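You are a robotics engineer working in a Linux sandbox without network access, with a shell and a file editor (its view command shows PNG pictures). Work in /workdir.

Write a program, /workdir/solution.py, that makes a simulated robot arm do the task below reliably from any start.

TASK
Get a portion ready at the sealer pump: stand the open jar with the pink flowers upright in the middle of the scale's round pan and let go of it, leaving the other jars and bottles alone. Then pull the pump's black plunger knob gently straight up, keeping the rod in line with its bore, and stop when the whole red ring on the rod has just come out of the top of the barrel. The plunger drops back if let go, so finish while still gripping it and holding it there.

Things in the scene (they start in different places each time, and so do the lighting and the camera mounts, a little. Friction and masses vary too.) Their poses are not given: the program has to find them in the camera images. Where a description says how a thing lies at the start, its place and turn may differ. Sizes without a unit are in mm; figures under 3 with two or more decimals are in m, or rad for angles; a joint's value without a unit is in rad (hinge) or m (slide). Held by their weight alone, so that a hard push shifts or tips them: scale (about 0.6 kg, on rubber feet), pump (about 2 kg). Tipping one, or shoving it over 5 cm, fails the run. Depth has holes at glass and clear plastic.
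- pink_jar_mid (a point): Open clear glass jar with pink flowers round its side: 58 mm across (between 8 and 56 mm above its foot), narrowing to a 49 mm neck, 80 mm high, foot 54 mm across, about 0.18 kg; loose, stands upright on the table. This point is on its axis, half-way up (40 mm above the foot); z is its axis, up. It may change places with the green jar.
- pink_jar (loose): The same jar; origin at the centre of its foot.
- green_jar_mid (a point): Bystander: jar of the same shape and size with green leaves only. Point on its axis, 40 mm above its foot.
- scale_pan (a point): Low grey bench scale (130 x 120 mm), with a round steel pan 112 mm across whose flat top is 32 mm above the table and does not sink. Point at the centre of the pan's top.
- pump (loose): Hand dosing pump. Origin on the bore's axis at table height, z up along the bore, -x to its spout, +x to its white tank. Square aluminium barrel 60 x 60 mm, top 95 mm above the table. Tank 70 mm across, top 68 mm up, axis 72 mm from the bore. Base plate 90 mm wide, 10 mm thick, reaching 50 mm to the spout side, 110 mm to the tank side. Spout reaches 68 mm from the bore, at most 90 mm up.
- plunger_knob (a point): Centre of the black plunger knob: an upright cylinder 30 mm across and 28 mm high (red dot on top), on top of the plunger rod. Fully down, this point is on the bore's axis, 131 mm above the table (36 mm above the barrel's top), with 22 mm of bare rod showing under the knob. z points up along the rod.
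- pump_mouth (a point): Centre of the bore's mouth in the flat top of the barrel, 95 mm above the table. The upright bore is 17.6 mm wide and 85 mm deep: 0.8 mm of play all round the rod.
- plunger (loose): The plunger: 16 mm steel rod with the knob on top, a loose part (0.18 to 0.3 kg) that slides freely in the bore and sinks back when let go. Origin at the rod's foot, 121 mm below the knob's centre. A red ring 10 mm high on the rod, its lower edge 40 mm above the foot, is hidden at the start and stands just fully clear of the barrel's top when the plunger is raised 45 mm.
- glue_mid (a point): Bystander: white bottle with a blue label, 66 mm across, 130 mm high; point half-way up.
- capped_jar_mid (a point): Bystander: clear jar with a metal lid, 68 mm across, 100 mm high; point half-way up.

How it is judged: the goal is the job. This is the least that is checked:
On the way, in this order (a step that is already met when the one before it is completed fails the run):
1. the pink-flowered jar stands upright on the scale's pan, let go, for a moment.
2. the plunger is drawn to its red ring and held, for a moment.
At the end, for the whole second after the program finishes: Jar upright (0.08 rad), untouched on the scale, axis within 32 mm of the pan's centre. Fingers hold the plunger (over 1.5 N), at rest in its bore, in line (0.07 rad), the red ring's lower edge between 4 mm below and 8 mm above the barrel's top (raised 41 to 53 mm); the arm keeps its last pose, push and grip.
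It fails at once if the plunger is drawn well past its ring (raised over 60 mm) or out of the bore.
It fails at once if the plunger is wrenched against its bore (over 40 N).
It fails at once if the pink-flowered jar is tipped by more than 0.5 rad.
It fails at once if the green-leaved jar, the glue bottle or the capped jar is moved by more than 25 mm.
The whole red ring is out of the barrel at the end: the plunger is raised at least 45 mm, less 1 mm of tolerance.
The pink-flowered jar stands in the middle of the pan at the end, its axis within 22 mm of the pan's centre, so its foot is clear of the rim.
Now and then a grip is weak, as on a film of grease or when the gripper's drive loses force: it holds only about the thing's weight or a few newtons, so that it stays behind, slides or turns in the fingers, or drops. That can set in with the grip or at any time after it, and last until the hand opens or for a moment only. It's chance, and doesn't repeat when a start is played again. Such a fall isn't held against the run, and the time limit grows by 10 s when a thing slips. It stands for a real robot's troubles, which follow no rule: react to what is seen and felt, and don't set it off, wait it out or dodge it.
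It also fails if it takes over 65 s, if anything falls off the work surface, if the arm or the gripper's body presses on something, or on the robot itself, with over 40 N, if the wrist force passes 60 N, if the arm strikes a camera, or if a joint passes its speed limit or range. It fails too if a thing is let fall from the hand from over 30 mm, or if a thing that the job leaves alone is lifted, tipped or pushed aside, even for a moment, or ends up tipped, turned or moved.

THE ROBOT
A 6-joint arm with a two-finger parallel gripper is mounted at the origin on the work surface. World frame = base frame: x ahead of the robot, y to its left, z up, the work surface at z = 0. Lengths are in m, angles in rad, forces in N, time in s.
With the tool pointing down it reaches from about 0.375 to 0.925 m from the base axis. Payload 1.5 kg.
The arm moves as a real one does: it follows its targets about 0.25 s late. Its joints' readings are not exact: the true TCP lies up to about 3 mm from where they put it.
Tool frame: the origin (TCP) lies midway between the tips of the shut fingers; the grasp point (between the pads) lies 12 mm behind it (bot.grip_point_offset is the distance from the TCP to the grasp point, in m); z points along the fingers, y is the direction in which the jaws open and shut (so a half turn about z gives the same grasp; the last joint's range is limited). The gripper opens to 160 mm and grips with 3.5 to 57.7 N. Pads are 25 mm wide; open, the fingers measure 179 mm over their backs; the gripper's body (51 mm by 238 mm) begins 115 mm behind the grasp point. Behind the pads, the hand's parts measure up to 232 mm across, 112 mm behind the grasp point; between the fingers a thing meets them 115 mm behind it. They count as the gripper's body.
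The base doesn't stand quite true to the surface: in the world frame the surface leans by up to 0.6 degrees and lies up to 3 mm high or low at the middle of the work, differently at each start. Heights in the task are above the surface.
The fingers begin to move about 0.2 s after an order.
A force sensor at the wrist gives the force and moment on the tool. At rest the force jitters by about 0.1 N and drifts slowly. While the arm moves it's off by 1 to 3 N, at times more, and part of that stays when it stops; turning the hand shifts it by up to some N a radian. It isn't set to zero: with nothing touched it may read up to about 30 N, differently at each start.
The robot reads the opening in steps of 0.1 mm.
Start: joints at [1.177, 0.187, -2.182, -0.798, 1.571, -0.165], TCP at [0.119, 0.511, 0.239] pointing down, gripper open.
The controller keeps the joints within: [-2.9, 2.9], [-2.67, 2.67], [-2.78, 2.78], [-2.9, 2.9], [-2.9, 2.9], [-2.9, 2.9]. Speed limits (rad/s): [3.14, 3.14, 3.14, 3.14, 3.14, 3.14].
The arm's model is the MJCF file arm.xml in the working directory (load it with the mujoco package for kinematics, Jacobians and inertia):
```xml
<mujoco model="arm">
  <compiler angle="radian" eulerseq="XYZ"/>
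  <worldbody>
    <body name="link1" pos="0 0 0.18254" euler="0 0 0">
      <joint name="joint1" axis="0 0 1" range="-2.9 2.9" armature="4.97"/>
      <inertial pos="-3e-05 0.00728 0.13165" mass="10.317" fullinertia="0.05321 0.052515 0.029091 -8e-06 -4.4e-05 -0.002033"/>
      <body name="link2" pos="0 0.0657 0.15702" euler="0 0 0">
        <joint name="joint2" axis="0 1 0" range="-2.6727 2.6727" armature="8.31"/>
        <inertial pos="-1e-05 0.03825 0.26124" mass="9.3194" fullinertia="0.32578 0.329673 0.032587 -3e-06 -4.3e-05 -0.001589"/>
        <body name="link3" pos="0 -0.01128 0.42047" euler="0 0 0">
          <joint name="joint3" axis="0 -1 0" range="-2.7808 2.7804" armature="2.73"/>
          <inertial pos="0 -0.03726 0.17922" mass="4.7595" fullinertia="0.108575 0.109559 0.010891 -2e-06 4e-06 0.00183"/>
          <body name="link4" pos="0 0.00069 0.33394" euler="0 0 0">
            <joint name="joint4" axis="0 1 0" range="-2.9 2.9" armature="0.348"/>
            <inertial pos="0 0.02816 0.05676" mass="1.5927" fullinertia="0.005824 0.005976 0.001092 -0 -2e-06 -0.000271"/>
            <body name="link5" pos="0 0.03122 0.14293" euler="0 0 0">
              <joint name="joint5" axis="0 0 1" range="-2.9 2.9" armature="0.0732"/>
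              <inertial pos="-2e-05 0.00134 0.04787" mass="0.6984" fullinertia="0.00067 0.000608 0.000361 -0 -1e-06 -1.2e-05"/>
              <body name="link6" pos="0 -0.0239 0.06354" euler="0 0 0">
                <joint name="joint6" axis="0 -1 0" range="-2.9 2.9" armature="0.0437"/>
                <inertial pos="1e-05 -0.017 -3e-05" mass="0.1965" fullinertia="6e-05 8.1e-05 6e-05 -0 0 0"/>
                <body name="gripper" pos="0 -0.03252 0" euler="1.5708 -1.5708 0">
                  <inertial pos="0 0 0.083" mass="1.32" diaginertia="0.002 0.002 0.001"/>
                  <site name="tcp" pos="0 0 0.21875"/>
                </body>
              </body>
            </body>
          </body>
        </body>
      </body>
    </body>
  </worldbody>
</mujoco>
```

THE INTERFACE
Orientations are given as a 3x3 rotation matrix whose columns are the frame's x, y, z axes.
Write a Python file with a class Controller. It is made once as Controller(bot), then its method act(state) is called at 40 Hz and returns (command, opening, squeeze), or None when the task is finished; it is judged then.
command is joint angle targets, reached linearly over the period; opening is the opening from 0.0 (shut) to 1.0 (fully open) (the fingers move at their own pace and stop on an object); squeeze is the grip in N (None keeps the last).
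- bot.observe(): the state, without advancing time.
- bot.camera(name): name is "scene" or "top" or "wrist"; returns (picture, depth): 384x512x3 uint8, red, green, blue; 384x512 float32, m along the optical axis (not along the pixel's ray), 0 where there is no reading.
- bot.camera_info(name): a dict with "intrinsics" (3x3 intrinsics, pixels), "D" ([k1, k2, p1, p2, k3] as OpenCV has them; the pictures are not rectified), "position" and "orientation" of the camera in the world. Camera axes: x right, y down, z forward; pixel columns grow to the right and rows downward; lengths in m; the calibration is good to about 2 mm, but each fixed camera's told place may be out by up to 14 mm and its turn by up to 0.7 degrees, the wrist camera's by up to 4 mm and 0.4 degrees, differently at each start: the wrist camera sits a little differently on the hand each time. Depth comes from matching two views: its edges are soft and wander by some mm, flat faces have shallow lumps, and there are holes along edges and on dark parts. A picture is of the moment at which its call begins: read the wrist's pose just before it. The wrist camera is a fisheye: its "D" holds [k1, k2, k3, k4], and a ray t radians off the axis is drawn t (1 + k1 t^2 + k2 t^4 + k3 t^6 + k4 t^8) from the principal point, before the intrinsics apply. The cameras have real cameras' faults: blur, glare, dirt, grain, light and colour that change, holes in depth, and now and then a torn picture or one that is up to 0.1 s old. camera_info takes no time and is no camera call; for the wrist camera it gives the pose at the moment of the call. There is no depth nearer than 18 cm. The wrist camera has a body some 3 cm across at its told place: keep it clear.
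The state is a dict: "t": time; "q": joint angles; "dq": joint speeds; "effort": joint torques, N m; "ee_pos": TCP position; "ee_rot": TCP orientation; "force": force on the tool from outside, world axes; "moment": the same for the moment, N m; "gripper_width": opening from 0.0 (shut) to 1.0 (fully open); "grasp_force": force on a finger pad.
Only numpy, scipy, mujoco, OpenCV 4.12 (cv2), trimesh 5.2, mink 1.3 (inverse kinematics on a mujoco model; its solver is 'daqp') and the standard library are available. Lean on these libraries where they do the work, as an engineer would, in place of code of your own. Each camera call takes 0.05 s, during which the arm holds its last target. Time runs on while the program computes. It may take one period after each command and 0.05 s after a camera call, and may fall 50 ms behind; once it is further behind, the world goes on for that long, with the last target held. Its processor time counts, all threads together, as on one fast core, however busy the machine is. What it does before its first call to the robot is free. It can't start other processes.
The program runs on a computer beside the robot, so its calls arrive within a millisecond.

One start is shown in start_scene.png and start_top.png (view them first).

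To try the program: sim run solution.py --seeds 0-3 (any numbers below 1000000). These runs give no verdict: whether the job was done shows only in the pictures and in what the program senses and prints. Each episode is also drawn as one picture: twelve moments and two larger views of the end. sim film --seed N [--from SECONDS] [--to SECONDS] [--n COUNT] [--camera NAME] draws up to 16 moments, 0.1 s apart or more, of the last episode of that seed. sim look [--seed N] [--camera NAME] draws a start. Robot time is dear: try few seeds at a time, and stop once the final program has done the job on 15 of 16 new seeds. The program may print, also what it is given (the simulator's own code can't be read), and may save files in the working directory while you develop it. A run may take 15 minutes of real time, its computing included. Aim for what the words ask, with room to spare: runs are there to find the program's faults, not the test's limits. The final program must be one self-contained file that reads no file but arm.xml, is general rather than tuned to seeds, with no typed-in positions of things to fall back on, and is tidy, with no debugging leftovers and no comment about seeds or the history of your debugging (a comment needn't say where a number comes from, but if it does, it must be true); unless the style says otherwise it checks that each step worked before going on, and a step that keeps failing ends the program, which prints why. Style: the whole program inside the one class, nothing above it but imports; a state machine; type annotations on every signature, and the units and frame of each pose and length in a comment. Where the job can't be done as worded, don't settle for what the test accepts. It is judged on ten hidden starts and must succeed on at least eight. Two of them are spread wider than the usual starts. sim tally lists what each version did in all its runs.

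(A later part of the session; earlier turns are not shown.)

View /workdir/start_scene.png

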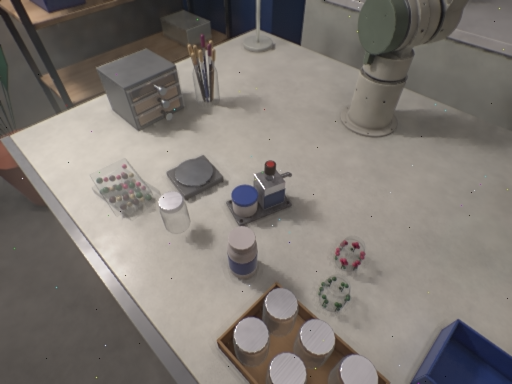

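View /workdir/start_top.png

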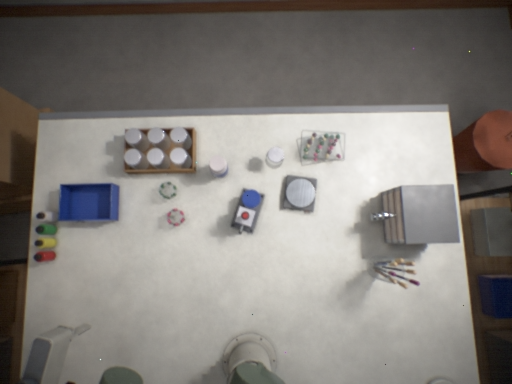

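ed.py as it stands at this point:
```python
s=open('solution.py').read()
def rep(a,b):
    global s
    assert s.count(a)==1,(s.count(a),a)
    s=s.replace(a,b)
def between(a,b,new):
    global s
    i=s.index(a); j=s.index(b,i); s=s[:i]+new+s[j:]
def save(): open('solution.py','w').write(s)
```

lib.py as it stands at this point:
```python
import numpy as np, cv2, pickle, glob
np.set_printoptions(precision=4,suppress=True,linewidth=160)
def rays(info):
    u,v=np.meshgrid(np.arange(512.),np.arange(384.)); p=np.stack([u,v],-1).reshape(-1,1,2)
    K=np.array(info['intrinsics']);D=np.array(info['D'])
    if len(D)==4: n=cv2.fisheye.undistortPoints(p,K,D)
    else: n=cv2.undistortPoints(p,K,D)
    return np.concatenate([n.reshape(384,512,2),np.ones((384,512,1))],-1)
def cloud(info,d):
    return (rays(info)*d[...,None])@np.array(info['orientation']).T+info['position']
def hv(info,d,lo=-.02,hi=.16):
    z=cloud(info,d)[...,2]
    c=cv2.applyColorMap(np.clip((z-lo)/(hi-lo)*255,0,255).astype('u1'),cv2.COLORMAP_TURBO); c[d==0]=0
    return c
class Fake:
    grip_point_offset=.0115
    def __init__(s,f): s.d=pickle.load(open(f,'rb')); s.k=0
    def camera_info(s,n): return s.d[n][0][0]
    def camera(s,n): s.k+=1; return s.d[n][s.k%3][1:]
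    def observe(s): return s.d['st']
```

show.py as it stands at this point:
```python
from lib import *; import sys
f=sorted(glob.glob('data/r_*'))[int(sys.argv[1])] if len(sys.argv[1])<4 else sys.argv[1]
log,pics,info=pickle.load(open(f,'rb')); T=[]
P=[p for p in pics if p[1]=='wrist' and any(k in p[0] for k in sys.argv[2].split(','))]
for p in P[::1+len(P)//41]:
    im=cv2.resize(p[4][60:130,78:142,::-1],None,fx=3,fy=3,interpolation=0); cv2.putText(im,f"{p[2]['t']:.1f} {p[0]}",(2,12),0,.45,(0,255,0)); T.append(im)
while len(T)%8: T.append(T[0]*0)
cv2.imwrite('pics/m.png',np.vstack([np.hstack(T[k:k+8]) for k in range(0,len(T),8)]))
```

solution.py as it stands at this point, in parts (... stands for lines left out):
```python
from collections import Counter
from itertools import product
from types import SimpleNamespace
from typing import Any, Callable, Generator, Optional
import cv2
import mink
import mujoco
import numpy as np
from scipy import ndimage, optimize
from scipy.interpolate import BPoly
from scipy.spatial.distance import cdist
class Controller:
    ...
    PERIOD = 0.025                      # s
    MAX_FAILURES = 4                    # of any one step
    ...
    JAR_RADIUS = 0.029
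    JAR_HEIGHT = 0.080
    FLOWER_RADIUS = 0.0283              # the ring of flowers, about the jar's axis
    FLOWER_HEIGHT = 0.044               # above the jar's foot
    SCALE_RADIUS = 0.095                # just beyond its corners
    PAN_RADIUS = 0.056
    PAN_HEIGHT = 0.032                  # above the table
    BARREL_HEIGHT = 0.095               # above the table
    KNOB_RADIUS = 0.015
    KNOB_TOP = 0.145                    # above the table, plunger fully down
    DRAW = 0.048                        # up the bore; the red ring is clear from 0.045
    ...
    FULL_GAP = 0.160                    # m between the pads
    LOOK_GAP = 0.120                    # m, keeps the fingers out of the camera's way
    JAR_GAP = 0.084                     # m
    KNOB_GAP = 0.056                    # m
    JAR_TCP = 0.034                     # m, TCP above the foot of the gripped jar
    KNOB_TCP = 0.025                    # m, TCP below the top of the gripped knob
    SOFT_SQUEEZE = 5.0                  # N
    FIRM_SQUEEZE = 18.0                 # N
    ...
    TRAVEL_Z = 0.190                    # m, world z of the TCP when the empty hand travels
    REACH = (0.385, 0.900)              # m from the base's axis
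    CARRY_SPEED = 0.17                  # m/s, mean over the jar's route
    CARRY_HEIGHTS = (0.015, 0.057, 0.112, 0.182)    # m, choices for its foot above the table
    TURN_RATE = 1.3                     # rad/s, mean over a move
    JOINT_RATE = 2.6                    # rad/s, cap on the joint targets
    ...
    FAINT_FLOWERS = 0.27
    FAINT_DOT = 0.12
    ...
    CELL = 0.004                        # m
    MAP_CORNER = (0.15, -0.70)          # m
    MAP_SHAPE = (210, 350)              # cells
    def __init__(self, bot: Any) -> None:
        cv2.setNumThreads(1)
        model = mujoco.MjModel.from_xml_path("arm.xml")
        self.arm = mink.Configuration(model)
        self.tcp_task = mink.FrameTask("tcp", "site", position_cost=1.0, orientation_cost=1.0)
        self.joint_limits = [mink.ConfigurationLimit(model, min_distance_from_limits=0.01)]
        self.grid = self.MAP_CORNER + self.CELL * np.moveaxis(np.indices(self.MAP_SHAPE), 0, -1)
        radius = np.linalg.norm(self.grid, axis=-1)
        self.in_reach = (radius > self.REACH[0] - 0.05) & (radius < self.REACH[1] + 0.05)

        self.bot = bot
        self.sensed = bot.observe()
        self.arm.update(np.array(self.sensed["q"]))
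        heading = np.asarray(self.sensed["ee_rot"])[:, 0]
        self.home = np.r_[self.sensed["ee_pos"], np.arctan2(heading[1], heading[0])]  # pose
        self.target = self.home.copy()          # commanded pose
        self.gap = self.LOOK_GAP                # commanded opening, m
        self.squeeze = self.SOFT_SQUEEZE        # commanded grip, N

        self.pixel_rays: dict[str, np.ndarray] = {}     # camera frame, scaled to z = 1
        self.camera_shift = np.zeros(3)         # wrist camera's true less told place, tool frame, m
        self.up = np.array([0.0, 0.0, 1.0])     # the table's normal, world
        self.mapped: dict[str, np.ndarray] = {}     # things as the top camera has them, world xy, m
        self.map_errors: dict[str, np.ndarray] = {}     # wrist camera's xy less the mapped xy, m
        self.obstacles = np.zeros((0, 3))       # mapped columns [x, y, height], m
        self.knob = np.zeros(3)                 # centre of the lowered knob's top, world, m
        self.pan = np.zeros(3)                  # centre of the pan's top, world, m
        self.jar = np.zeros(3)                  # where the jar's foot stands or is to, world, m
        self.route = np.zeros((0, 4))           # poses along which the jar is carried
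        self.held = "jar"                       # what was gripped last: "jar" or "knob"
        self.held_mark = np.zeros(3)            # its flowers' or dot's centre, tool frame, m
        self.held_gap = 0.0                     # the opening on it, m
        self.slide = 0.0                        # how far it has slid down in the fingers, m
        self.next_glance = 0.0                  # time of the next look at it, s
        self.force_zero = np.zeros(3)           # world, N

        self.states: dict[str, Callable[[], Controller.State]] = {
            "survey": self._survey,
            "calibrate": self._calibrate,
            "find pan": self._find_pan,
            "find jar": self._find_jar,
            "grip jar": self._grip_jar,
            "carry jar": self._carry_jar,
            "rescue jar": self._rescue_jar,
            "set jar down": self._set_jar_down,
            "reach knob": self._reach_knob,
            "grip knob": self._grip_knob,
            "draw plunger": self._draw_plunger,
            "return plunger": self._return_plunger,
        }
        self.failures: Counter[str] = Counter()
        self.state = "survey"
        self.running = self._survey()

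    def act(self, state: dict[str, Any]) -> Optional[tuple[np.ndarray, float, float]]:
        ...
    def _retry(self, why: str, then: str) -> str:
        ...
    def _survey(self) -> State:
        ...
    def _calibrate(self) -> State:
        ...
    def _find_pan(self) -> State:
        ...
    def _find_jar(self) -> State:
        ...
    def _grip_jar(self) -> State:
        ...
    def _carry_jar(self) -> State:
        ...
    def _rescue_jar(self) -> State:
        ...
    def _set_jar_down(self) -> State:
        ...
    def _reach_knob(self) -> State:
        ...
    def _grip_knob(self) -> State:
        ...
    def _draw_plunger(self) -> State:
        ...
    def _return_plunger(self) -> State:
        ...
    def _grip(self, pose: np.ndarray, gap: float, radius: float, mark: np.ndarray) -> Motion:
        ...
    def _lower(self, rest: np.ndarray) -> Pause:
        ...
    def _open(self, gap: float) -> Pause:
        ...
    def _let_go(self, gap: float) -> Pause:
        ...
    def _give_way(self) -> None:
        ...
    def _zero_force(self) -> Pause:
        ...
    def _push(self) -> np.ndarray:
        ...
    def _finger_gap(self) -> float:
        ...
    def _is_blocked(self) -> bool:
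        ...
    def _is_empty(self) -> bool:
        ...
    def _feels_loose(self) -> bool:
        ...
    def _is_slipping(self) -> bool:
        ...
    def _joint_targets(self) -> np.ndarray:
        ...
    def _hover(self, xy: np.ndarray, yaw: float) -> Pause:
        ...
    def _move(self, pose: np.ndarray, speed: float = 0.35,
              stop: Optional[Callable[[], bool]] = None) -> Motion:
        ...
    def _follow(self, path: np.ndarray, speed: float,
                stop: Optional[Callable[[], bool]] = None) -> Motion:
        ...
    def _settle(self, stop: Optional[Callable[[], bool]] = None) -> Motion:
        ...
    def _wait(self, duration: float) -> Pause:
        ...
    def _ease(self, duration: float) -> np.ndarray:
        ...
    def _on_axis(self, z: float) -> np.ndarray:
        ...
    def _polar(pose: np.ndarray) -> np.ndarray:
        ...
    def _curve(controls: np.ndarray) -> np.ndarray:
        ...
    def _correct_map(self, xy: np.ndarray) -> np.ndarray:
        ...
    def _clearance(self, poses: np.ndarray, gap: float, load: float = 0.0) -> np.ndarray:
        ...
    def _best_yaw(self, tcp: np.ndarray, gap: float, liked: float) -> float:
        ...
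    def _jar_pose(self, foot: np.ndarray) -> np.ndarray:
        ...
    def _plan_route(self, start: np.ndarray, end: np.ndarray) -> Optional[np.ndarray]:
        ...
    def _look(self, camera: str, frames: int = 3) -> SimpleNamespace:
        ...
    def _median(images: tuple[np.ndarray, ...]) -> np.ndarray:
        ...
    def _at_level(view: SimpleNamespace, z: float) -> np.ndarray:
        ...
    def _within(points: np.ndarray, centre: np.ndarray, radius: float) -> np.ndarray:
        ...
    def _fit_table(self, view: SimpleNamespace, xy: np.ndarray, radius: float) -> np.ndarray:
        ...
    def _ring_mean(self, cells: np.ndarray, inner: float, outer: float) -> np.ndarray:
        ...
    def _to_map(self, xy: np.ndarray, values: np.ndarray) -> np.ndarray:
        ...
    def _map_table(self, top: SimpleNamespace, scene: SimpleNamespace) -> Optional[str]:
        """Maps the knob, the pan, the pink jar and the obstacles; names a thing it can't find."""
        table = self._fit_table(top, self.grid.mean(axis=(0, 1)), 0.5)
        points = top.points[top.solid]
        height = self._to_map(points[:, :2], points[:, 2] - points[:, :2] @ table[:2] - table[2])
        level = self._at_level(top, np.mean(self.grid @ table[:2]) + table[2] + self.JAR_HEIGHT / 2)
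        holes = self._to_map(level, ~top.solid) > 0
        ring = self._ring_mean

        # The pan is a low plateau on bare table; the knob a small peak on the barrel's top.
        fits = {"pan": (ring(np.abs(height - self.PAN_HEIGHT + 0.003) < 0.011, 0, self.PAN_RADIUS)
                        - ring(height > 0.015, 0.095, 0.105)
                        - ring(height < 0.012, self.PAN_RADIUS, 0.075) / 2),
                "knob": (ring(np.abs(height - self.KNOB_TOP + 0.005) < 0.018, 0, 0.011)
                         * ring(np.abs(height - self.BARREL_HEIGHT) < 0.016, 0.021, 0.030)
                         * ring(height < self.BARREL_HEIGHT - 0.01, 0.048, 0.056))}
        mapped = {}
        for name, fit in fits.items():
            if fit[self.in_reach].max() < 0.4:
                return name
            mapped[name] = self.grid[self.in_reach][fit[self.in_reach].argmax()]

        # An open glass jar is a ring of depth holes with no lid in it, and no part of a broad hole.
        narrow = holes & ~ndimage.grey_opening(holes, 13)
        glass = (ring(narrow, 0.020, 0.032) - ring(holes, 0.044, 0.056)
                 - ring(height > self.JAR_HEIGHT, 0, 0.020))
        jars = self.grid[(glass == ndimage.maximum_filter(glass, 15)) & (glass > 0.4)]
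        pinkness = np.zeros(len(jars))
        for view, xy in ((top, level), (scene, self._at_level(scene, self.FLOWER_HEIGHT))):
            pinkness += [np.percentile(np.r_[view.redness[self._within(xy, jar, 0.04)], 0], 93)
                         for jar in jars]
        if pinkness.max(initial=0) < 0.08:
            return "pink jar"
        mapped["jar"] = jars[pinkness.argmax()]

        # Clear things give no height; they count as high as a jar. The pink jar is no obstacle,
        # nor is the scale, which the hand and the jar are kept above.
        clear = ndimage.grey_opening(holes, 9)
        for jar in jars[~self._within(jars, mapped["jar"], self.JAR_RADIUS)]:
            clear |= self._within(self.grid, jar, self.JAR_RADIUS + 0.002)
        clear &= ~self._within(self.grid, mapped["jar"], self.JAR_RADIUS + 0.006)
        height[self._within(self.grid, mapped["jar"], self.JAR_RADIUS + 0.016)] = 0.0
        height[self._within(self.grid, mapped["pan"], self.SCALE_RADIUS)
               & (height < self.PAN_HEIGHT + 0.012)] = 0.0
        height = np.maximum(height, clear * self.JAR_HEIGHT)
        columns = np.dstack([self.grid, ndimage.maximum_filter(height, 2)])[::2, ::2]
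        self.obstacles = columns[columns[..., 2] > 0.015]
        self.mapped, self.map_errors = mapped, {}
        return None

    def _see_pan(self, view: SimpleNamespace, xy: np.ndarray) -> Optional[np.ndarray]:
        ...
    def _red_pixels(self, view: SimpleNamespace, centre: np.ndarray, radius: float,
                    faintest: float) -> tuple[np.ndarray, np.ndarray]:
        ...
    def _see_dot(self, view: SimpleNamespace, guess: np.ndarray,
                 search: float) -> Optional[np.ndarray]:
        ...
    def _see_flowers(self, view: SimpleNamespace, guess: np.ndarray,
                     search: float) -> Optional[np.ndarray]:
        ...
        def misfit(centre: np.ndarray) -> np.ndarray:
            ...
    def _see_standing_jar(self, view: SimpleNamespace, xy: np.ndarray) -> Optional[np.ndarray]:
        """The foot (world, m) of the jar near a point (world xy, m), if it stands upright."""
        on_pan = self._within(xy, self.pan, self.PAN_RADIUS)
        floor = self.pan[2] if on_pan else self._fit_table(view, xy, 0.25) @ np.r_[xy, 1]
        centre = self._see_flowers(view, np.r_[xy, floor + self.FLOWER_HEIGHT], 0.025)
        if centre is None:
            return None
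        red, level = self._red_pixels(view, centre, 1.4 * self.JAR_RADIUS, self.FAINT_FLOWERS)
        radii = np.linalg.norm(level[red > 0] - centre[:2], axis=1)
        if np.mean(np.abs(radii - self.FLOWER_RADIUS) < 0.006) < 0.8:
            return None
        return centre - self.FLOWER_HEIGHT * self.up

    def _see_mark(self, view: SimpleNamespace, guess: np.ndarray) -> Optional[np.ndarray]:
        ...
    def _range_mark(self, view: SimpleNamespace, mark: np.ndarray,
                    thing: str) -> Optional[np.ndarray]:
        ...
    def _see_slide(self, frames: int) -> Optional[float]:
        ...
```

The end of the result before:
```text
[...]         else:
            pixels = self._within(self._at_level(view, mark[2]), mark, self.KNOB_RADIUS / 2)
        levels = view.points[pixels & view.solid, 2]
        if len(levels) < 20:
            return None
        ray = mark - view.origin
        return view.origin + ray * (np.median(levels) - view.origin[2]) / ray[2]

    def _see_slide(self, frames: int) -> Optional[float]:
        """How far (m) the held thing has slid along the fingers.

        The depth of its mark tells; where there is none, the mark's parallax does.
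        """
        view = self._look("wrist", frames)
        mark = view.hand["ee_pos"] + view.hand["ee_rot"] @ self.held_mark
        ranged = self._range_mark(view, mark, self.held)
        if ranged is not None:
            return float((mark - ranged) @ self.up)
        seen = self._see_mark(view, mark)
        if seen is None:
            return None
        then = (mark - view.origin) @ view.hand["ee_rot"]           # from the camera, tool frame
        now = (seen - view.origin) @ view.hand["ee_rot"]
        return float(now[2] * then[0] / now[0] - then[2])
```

```bash
cd /workdir; python - <<'E'
from ed import *
rep('''        jars = self.grid[(glass == ndimage.maximum_filter(glass, 15)) & (glass > 0.4)]
''','''        peaks = (glass == ndimage.maximum_filter(glass, 15)) & (glass > 0.4)
        jars = self.grid[peaks]
''')
rep("jars[pinkness.argmax()]","jars[np.argmax(pinkness * glass[peaks] ** 2)]")
rep("# where the jar's foot stands or is to, world, m","# the jar's foot at its last or next stand, world, m")
rep("self.jar = np.zeros(3)                  # the jar's foot at its last or next stand,","self.jar = np.zeros(3)                  # where the jar's foot is (to be) stood,")
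save()
E
cat > marg2.py <<'E'
from lib import *
exec(open('solution.py').read().replace('        if np.mean(np.abs(radii','        print((round(float(np.mean(np.abs(radii - self.FLOWER_RADIUS) < 0.006)),2),round(float(np.mean(np.abs(radii - self.FLOWER_RADIUS) < 0.008)),2),len(radii)),end=" ")\n        if np.mean(np.abs(radii'))
for f in sorted(glob.glob('data/r_*')):
    log,pics,info=pickle.load(open(f,'rb')); P=[p for p in pics if p[0]=='find jar']
    for k in range(0,len(P),3):
        b=Fake.__new__(Fake); b.k=0; b.d={'st':P[k][2],'wrist':[]}
        for p in P[k:k+3]:
            im=np.zeros((384,512,3),'u1'); d=np.zeros((384,512),'f4'); im[120:280,160:350]=p[4]; d[120:280,160:350]=p[5]/1e4; b.d['wrist'].append((p[3],im,d))
        c=Controller(b); c.pan=info['pan']; c._see_standing_jar(c._look('wrist'),P[k][2]['ee_pos'][:2])
    print(f[-10:])
E
python marg2.py
```

```text
(0.98, 1.0, 137) (0.99, 1.0, 212) 603.81.pkl
(0.99, 1.0, 188) (0.97, 1.0, 253) 504.62.pkl
(0.99, 1.0, 186) (0.99, 1.0, 195) 506.12.pkl
(0.99, 1.0, 143) (0.98, 1.0, 221) 506.24.pkl
(0.98, 1.0, 184) (0.99, 1.0, 214) 509.84.pkl
(0.98, 1.0, 189) (0.98, 1.0, 219) 848.20.pkl
(0.99, 1.0, 181) (0.99, 1.0, 204) 850.24.pkl
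(0.98, 1.0, 200) (0.98, 1.0, 243) 851.67.pkl
(0.98, 1.0, 194) (0.97, 1.0, 237) 853.21.pkl
(0.98, 1.0, 187) (0.98, 1.0, 216) 900.74.pkl
(0.95, 1.0, 214) (0.94, 1.0, 298) 905.00.pkl
(0.86, 0.92, 248) (0.93, 1.0, 288) 906.09.pkl
(0.98, 1.0, 176) (0.97, 1.0, 223) 910.68.pkl
(0.99, 1.0, 188) (0.97, 1.0, 178) (0.99, 1.0, 213) 027.44.pkl
(1.0, 1.0, 179) (0.49, 0.62, 186) (0.5, 0.65, 184) (0.49, 0.64, 196) (0.47, 0.64, 188) (0.48, 0.62, 186) (0.51, 0.65, 183) 064.79.pkl
(0.97, 1.0, 172) (0.99, 1.0, 192) (0.99, 1.0, 214) 136.57.pkl
(0.97, 1.0, 172) (1.0, 1.0, 216) 179.74.pkl
(0.98, 1.0, 182) (0.53, 0.64, 148) (0.53, 0.61, 142) (0.46, 0.6, 204) (0.52, 0.68, 189) (0.59, 0.72, 167) (0.58, 0.72, 170) (0.51, 0.66, 191) 581.95.pkl
(1.0, 1.0, 182) (0.97, 1.0, 185) (0.99, 1.0, 209) 607.48.pkl
(0.98, 1.0, 175) (0.97, 1.0, 182) (0.99, 1.0, 180) (0.98, 1.0, 210) 678.87.pkl
```

```bash
cd /workdir; sed -i 's/< 0.006) < 0.8:/< 0.006) < 0.72:/' solution.py; awk 'length>100' solution.py; md5sum solution.py; sim run solution.py --seeds 1000-1007
```

```text
301af70f6a77878dd5069e0a2ce00606  solution.py
seed 1000: ran (39.98 s, 0.07 s of it while the program computed)
  peaks (forces smoothed over 0.04 s; joint_speed as a share of its limit): {'wrist_N': 5.4, 'joint_speed': 0.8}
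  printed:
    The jar stands 1.1 mm from the pan's centre.
    'draw plunger' failed at 30.2 s: the knob slipped; next: 'return plunger'.
    Done: holding the plunger 47.9 mm up.
seed 1001: ran (35.88 s, 0.08 s of it while the program computed)
  peaks (forces smoothed over 0.04 s; joint_speed as a share of its limit): {'wrist_N': 3.48, 'joint_speed': 0.79}
  printed:
    The jar stands 0.5 mm from the pan's centre.
    Done: holding the plunger 47.9 mm up.
seed 1002: ran (43.17 s, 0.29 s of it while the program computed)
  peaks (forces smoothed over 0.04 s; joint_speed as a share of its limit): {'wrist_N': 3.56, 'joint_speed': 0.7}
  printed:
    'carry jar' failed at 15.5 s: the jar slipped; next: 'rescue jar'.
    The jar stands 1.4 mm from the pan's centre.
    Done: holding the plunger 47.8 mm up.
seed 1003: ran (35.27 s, 0.07 s of it while the program computed)
  peaks (forces smoothed over 0.04 s; joint_speed as a share of its limit): {'wrist_N': 5.08, 'joint_speed': 0.77}
  printed:
    The jar stands 1.3 mm from the pan's centre.
    Done: holding the plunger 47.9 mm up.
seed 1004: ran (34.8 s, 0.2 s of it while the program computed)
  peaks (forces smoothed over 0.04 s; joint_speed as a share of its limit): {'wrist_N': 3.52, 'joint_speed': 0.66}
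  printed:
    The jar stands 0.9 mm from the pan's centre.
    Done: holding the plunger 47.7 mm up.
seed 1005: ran (37.59 s, 0.67 s of it while the program computed)
  peaks (forces smoothed over 0.04 s; joint_speed as a share of its limit): {'wrist_N': 4.59, 'joint_speed': 0.81}
  printed:
    The jar stands 2.6 mm from the pan's centre.
    Done: holding the plunger 47.9 mm up.
seed 1006: ran (38.49 s, 0.67 s of it while the program computed)
  peaks (forces smoothed over 0.04 s; joint_speed as a share of its limit): {'wrist_N': 3.77, 'joint_speed': 0.76}
  printed:
    The jar stands 1.2 mm from the pan's centre.
    Done: holding the plunger 48.0 mm up.
seed 1007: ran (36.64 s, 0.07 s of it while the program computed)
  peaks (forces smoothed over 0.04 s; joint_speed as a share of its limit): {'wrist_N': 4.49, 'joint_speed': 0.78}
  printed:
    The jar stands 1.0 mm from the pan's centre.
    Done: holding the plunger 47.9 mm up.
seed 1000 drawn, picture: /workdir/pics/film_46_1000.png
seed 1001 drawn, picture: /workdir/pics/film_46_1001.png
seed 1002 drawn, picture: /workdir/pics/film_46_1002.png
seed 1003 drawn, picture: /workdir/pics/film_46_1003.png
seed 1004 drawn, picture: /workdir/pics/film_46_1004.png
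seed 1005 drawn, picture: /workdir/pics/film_46_1005.png
seed 1006 drawn, picture: /workdir/pics/film_46_1006.png
seed 1007 drawn, picture: /workdir/pics/film_46_1007.png
8 run
```

```bash
cd /workdir; cat > ends.py <<'E'
from lib import *; import sys
T=[]
for s in range(int(sys.argv[1]),int(sys.argv[1])+8):
    im=cv2.imread(sorted(glob.glob(f'pics/film_*_{s}.png'))[-1]); a=im[:225,:300]; b=im[450:675,900:]
    z=lambda x:cv2.resize(x[30:205,40:270],None,fx=1.1,fy=1.1)
    l=np.vstack([z(a),z(b)]); t=cv2.resize(im[800:1020,740:1070],(530,l.shape[0]),interpolation=2); cv2.putText(t,str(s),(5,25),0,.8,(0,0,255),2); T.append(np.hstack([l,t]))
cv2.imwrite('pics/m.png',np.vstack([np.hstack(T[k:k+2]) for k in range(0,8,2)]))
E
python ends.py 1000
```

View /workdir/pics/m.png

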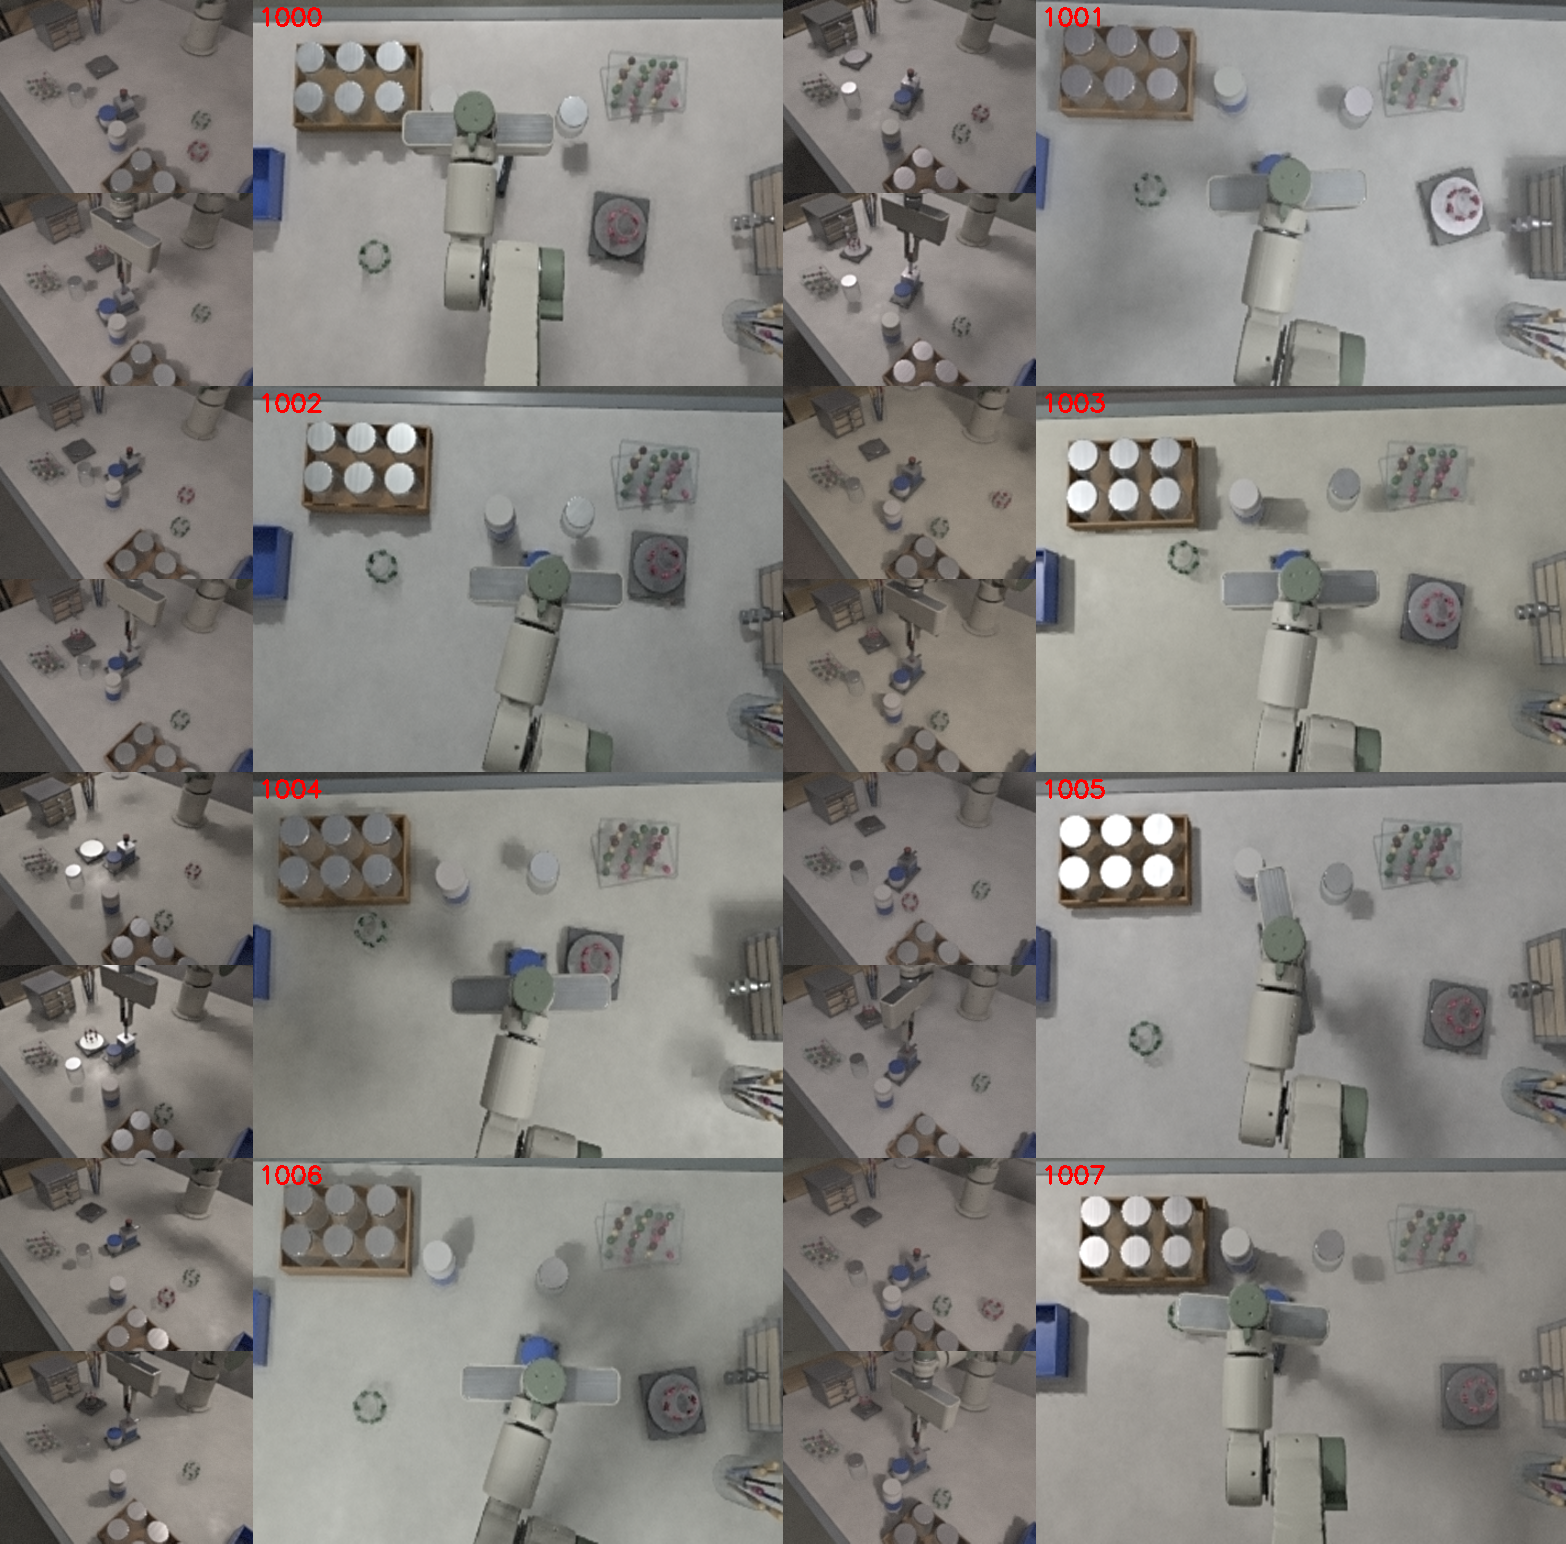

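```bash
cd /workdir; sim run solution.py --seeds 1008-1015 | grep -v drawn; python ends.py 1008
```

View /workdir/pics/m.png

```text
seed 1008: ran (33.34 s, 0.07 s of it while the program computed)
  peaks (forces smoothed over 0.04 s; joint_speed as a share of its limit): {'wrist_N': 3.79, 'joint_speed': 0.65}
  printed:
    The jar stands 0.8 mm from the pan's centre.
    Done: holding the plunger 48.0 mm up.
seed 1009: ran (33.89 s, 0.07 s of it while the program computed)
  peaks (forces smoothed over 0.04 s; joint_speed as a share of its limit): {'wrist_N': 6.49, 'joint_speed': 0.77}
  printed:
    The jar stands 1.5 mm from the pan's centre.
    Done: holding the plunger 48.0 mm up.
seed 1010: ran (34.33 s, 0.2 s of it while the program computed)
  peaks (forces smoothed over 0.04 s; joint_speed as a share of its limit): {'wrist_N': 4.28, 'joint_speed': 0.76}
  printed:
    The jar stands 0.9 mm from the pan's centre.
    Done: holding the plunger 47.8 mm up.
seed 1011: ran (35.5 s, 0.07 s of it while the program computed)
  peaks (forces smoothed over 0.04 s; joint_speed as a share of its limit): {'wrist_N': 5.94, 'joint_speed': 0.79}
  printed:
    The jar stands 1.2 mm from the pan's centre.
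    Done: holding the plunger 48.0 mm up.
seed 1012: ran (36.04 s, 0.54 s of it while the program computed)
  peaks (forces smoothed over 0.04 s; joint_speed as a share of its limit): {'wrist_N': 4.03, 'joint_speed': 0.73}
  printed:
    The jar stands 1.0 mm from the pan's centre.
    Done: holding the plunger 47.9 mm up.
seed 1013: ran (36.92 s, 0.49 s of it while the program computed)
  peaks (forces smoothed over 0.04 s; joint_speed as a share of its limit): {'wrist_N': 3.37, 'joint_speed': 0.71}
  printed:
    The jar stands 0.7 mm from the pan's centre.
    Done: holding the plunger 48.0 mm up.
seed 1014: ran (37.13 s, 0.85 s of it while the program computed)
  peaks (forces smoothed over 0.04 s; joint_speed as a share of its limit): {'wrist_N': 3.96, 'joint_speed': 0.65}
  printed:
    The jar stands 1.1 mm from the pan's centre.
    Done: holding the plunger 48.1 mm up.
seed 1015: ran (36.53 s, 0.07 s of it while the program computed)
  peaks (forces smoothed over 0.04 s; joint_speed as a share of its limit): {'wrist_N': 3.73, 'joint_speed': 0.76}
  printed:
    The jar stands 0.9 mm from the pan's centre.
    Done: holding the plunger 48.0 mm up.
8 run
```

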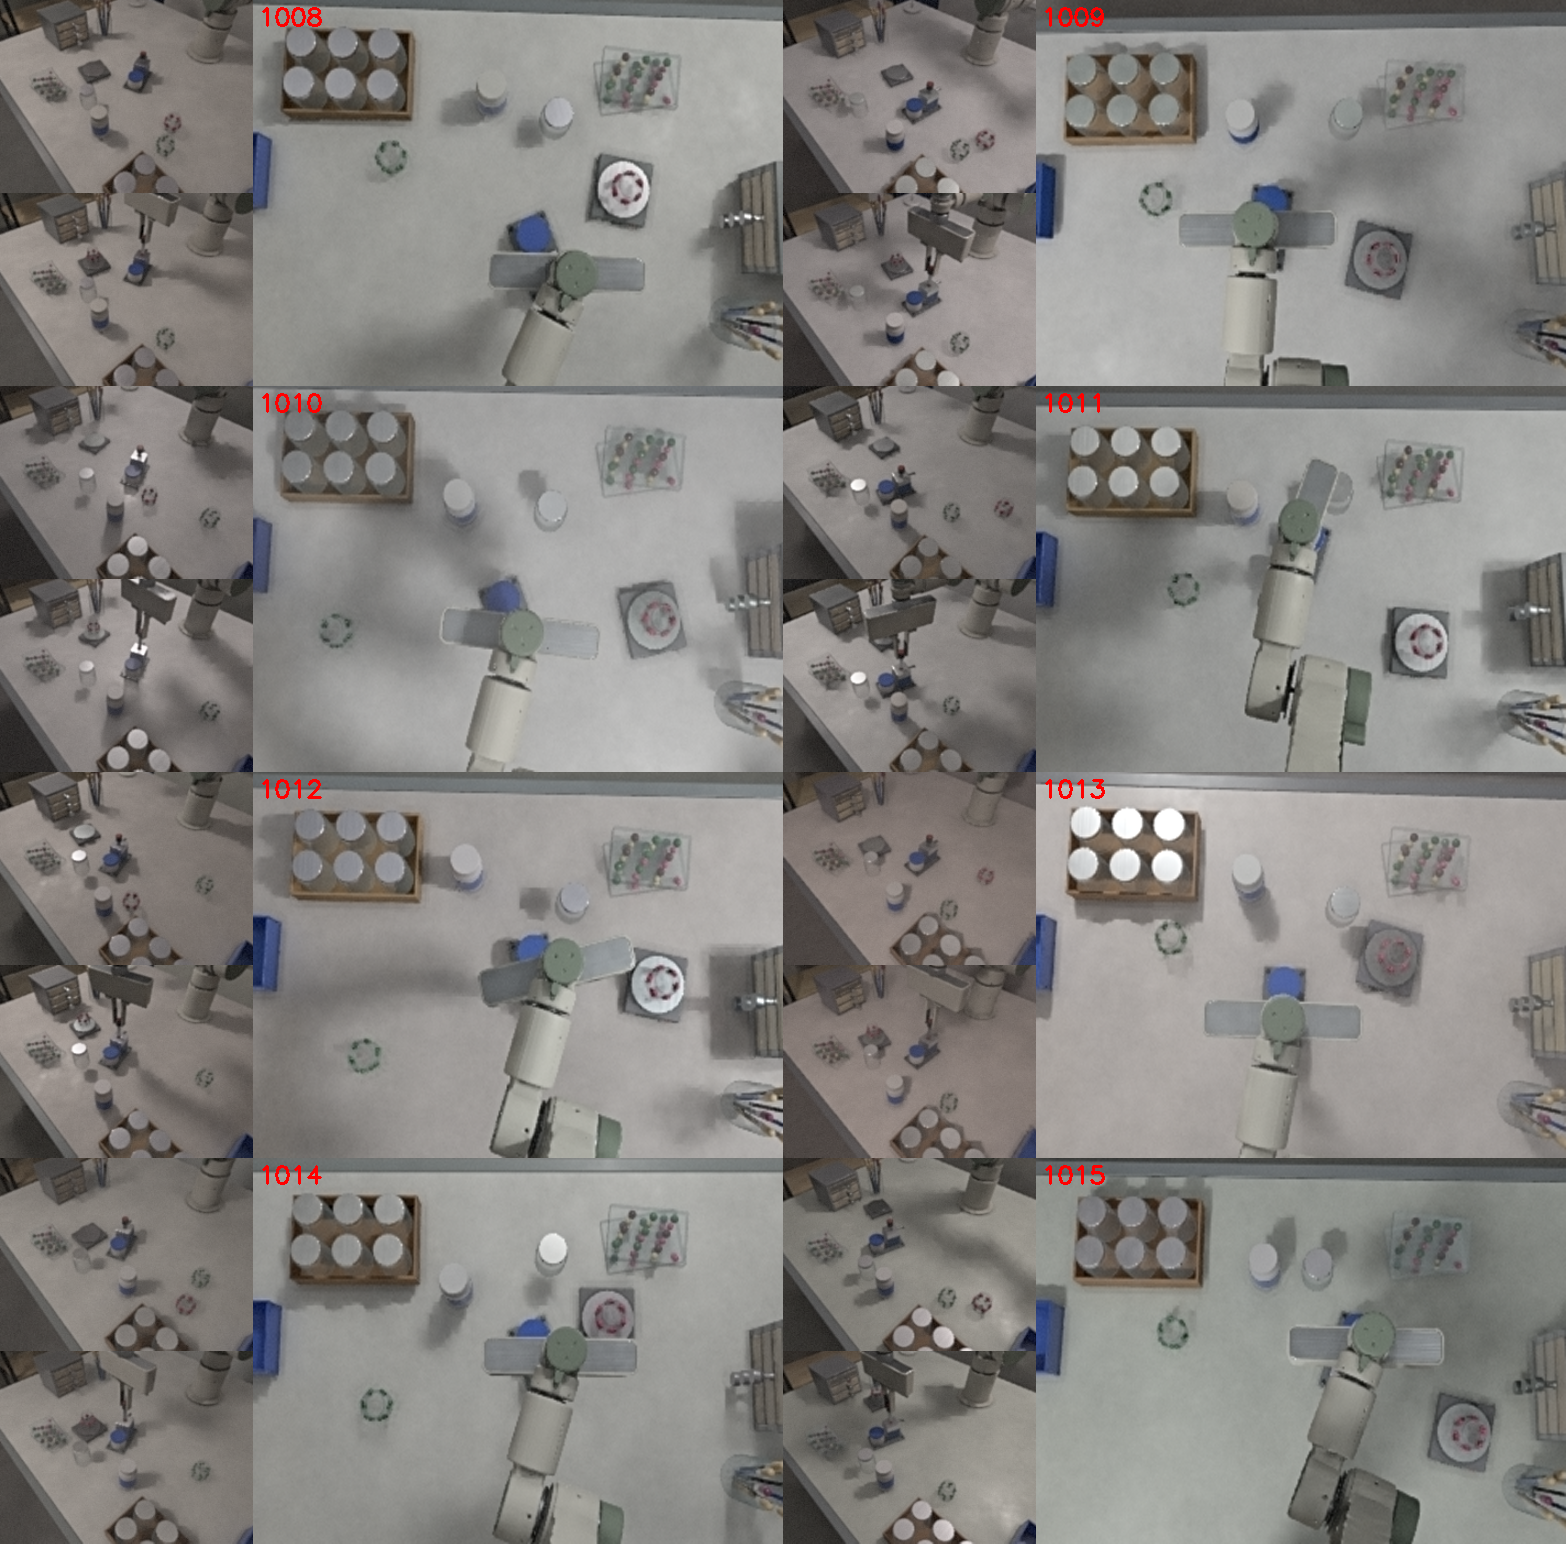

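```bash
cd /workdir; md5sum solution.py; python - <<'E'
import ast
s=open('solution.py').read(); t=ast.parse(s)
print({type(n).__name__ for n in t.body}, len(s.splitlines()))
F=[n for n in ast.walk(t) if isinstance(n,ast.FunctionDef)]
print('unannotated',[f.name for f in F if f.returns is None or any(a.annotation is None and a.arg!='self' for a in f.args.args)])
print('unused',[f.name for f in F if s.count(f.name)<2], 'seed' in s)
E
sim tally; rm -rf data __pycache__; ls *.py | grep -v '^solution.py$' | xargs rm; ls
```

```text
301af70f6a77878dd5069e0a2ce00606  solution.py
{'ImportFrom', 'ClassDef', 'Import'} 824
unannotated []
unused ['__init__', 'act'] False
versions 1-2: 14 runs
version 3, ex.py: 2 runs, on seeds 4-5; peak wrist force 3 N, highest fall 0 mm, largest shift of a thing to be left alone 0 mm
version 4, dev.py: 2 runs, on seeds 0-1; peak wrist force 6 N, highest fall 0 mm, largest shift of a thing to be left alone 0 mm
version 5, dev.py: 1 runs, on seeds 1; peak wrist force 5 N, highest fall 0 mm, largest shift of a thing to be left alone 0 mm
version 6, dev.py: 4 runs, on seeds 1,5,7,12; peak wrist force 7 N, highest fall 0 mm, largest shift of a thing to be left alone 0 mm
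version 7, dev.py: 8 runs, on seeds 9,14,20-25; peak wrist force 6 N, highest fall 0 mm, largest shift of a thing to be left alone 0 mm
version 8, inj2.py: 1 runs, on seeds 2; peak wrist force 5 N, highest fall 0 mm, largest shift of a thing to be left alone 0 mm
version 9, inj3.py: 1 runs, on seeds 3; peak wrist force 3 N, highest fall 31 mm, largest shift of a thing to be left alone 0 mm
version 10, inj4.py: 1 runs, on seeds 4; peak wrist force 5 N, highest fall 0 mm, largest shift of a thing to be left alone 0 mm
version 11, inj6.py: 1 runs, on seeds 6; peak wrist force 3 N, highest fall 0 mm, largest shift of a thing to be left alone 0 mm
version 12, inj_t.py: 2 runs, on seeds 3,8; peak wrist force 23 N, highest fall 86 mm, largest shift of a thing to be left alone 0 mm
version 13, inj_t.py: 1 runs, on seeds 4; peak wrist force 7 N, highest fall 0 mm, largest shift of a thing to be left alone 0 mm
version 14, solution.py as it stands: 16 runs, on seeds 1000-1015; peak wrist force 6 N, highest fall 0 mm, largest shift of a thing to be left alone 0 mm
arm.xml
pics
solution.py
start_scene.png
start_top.png
```

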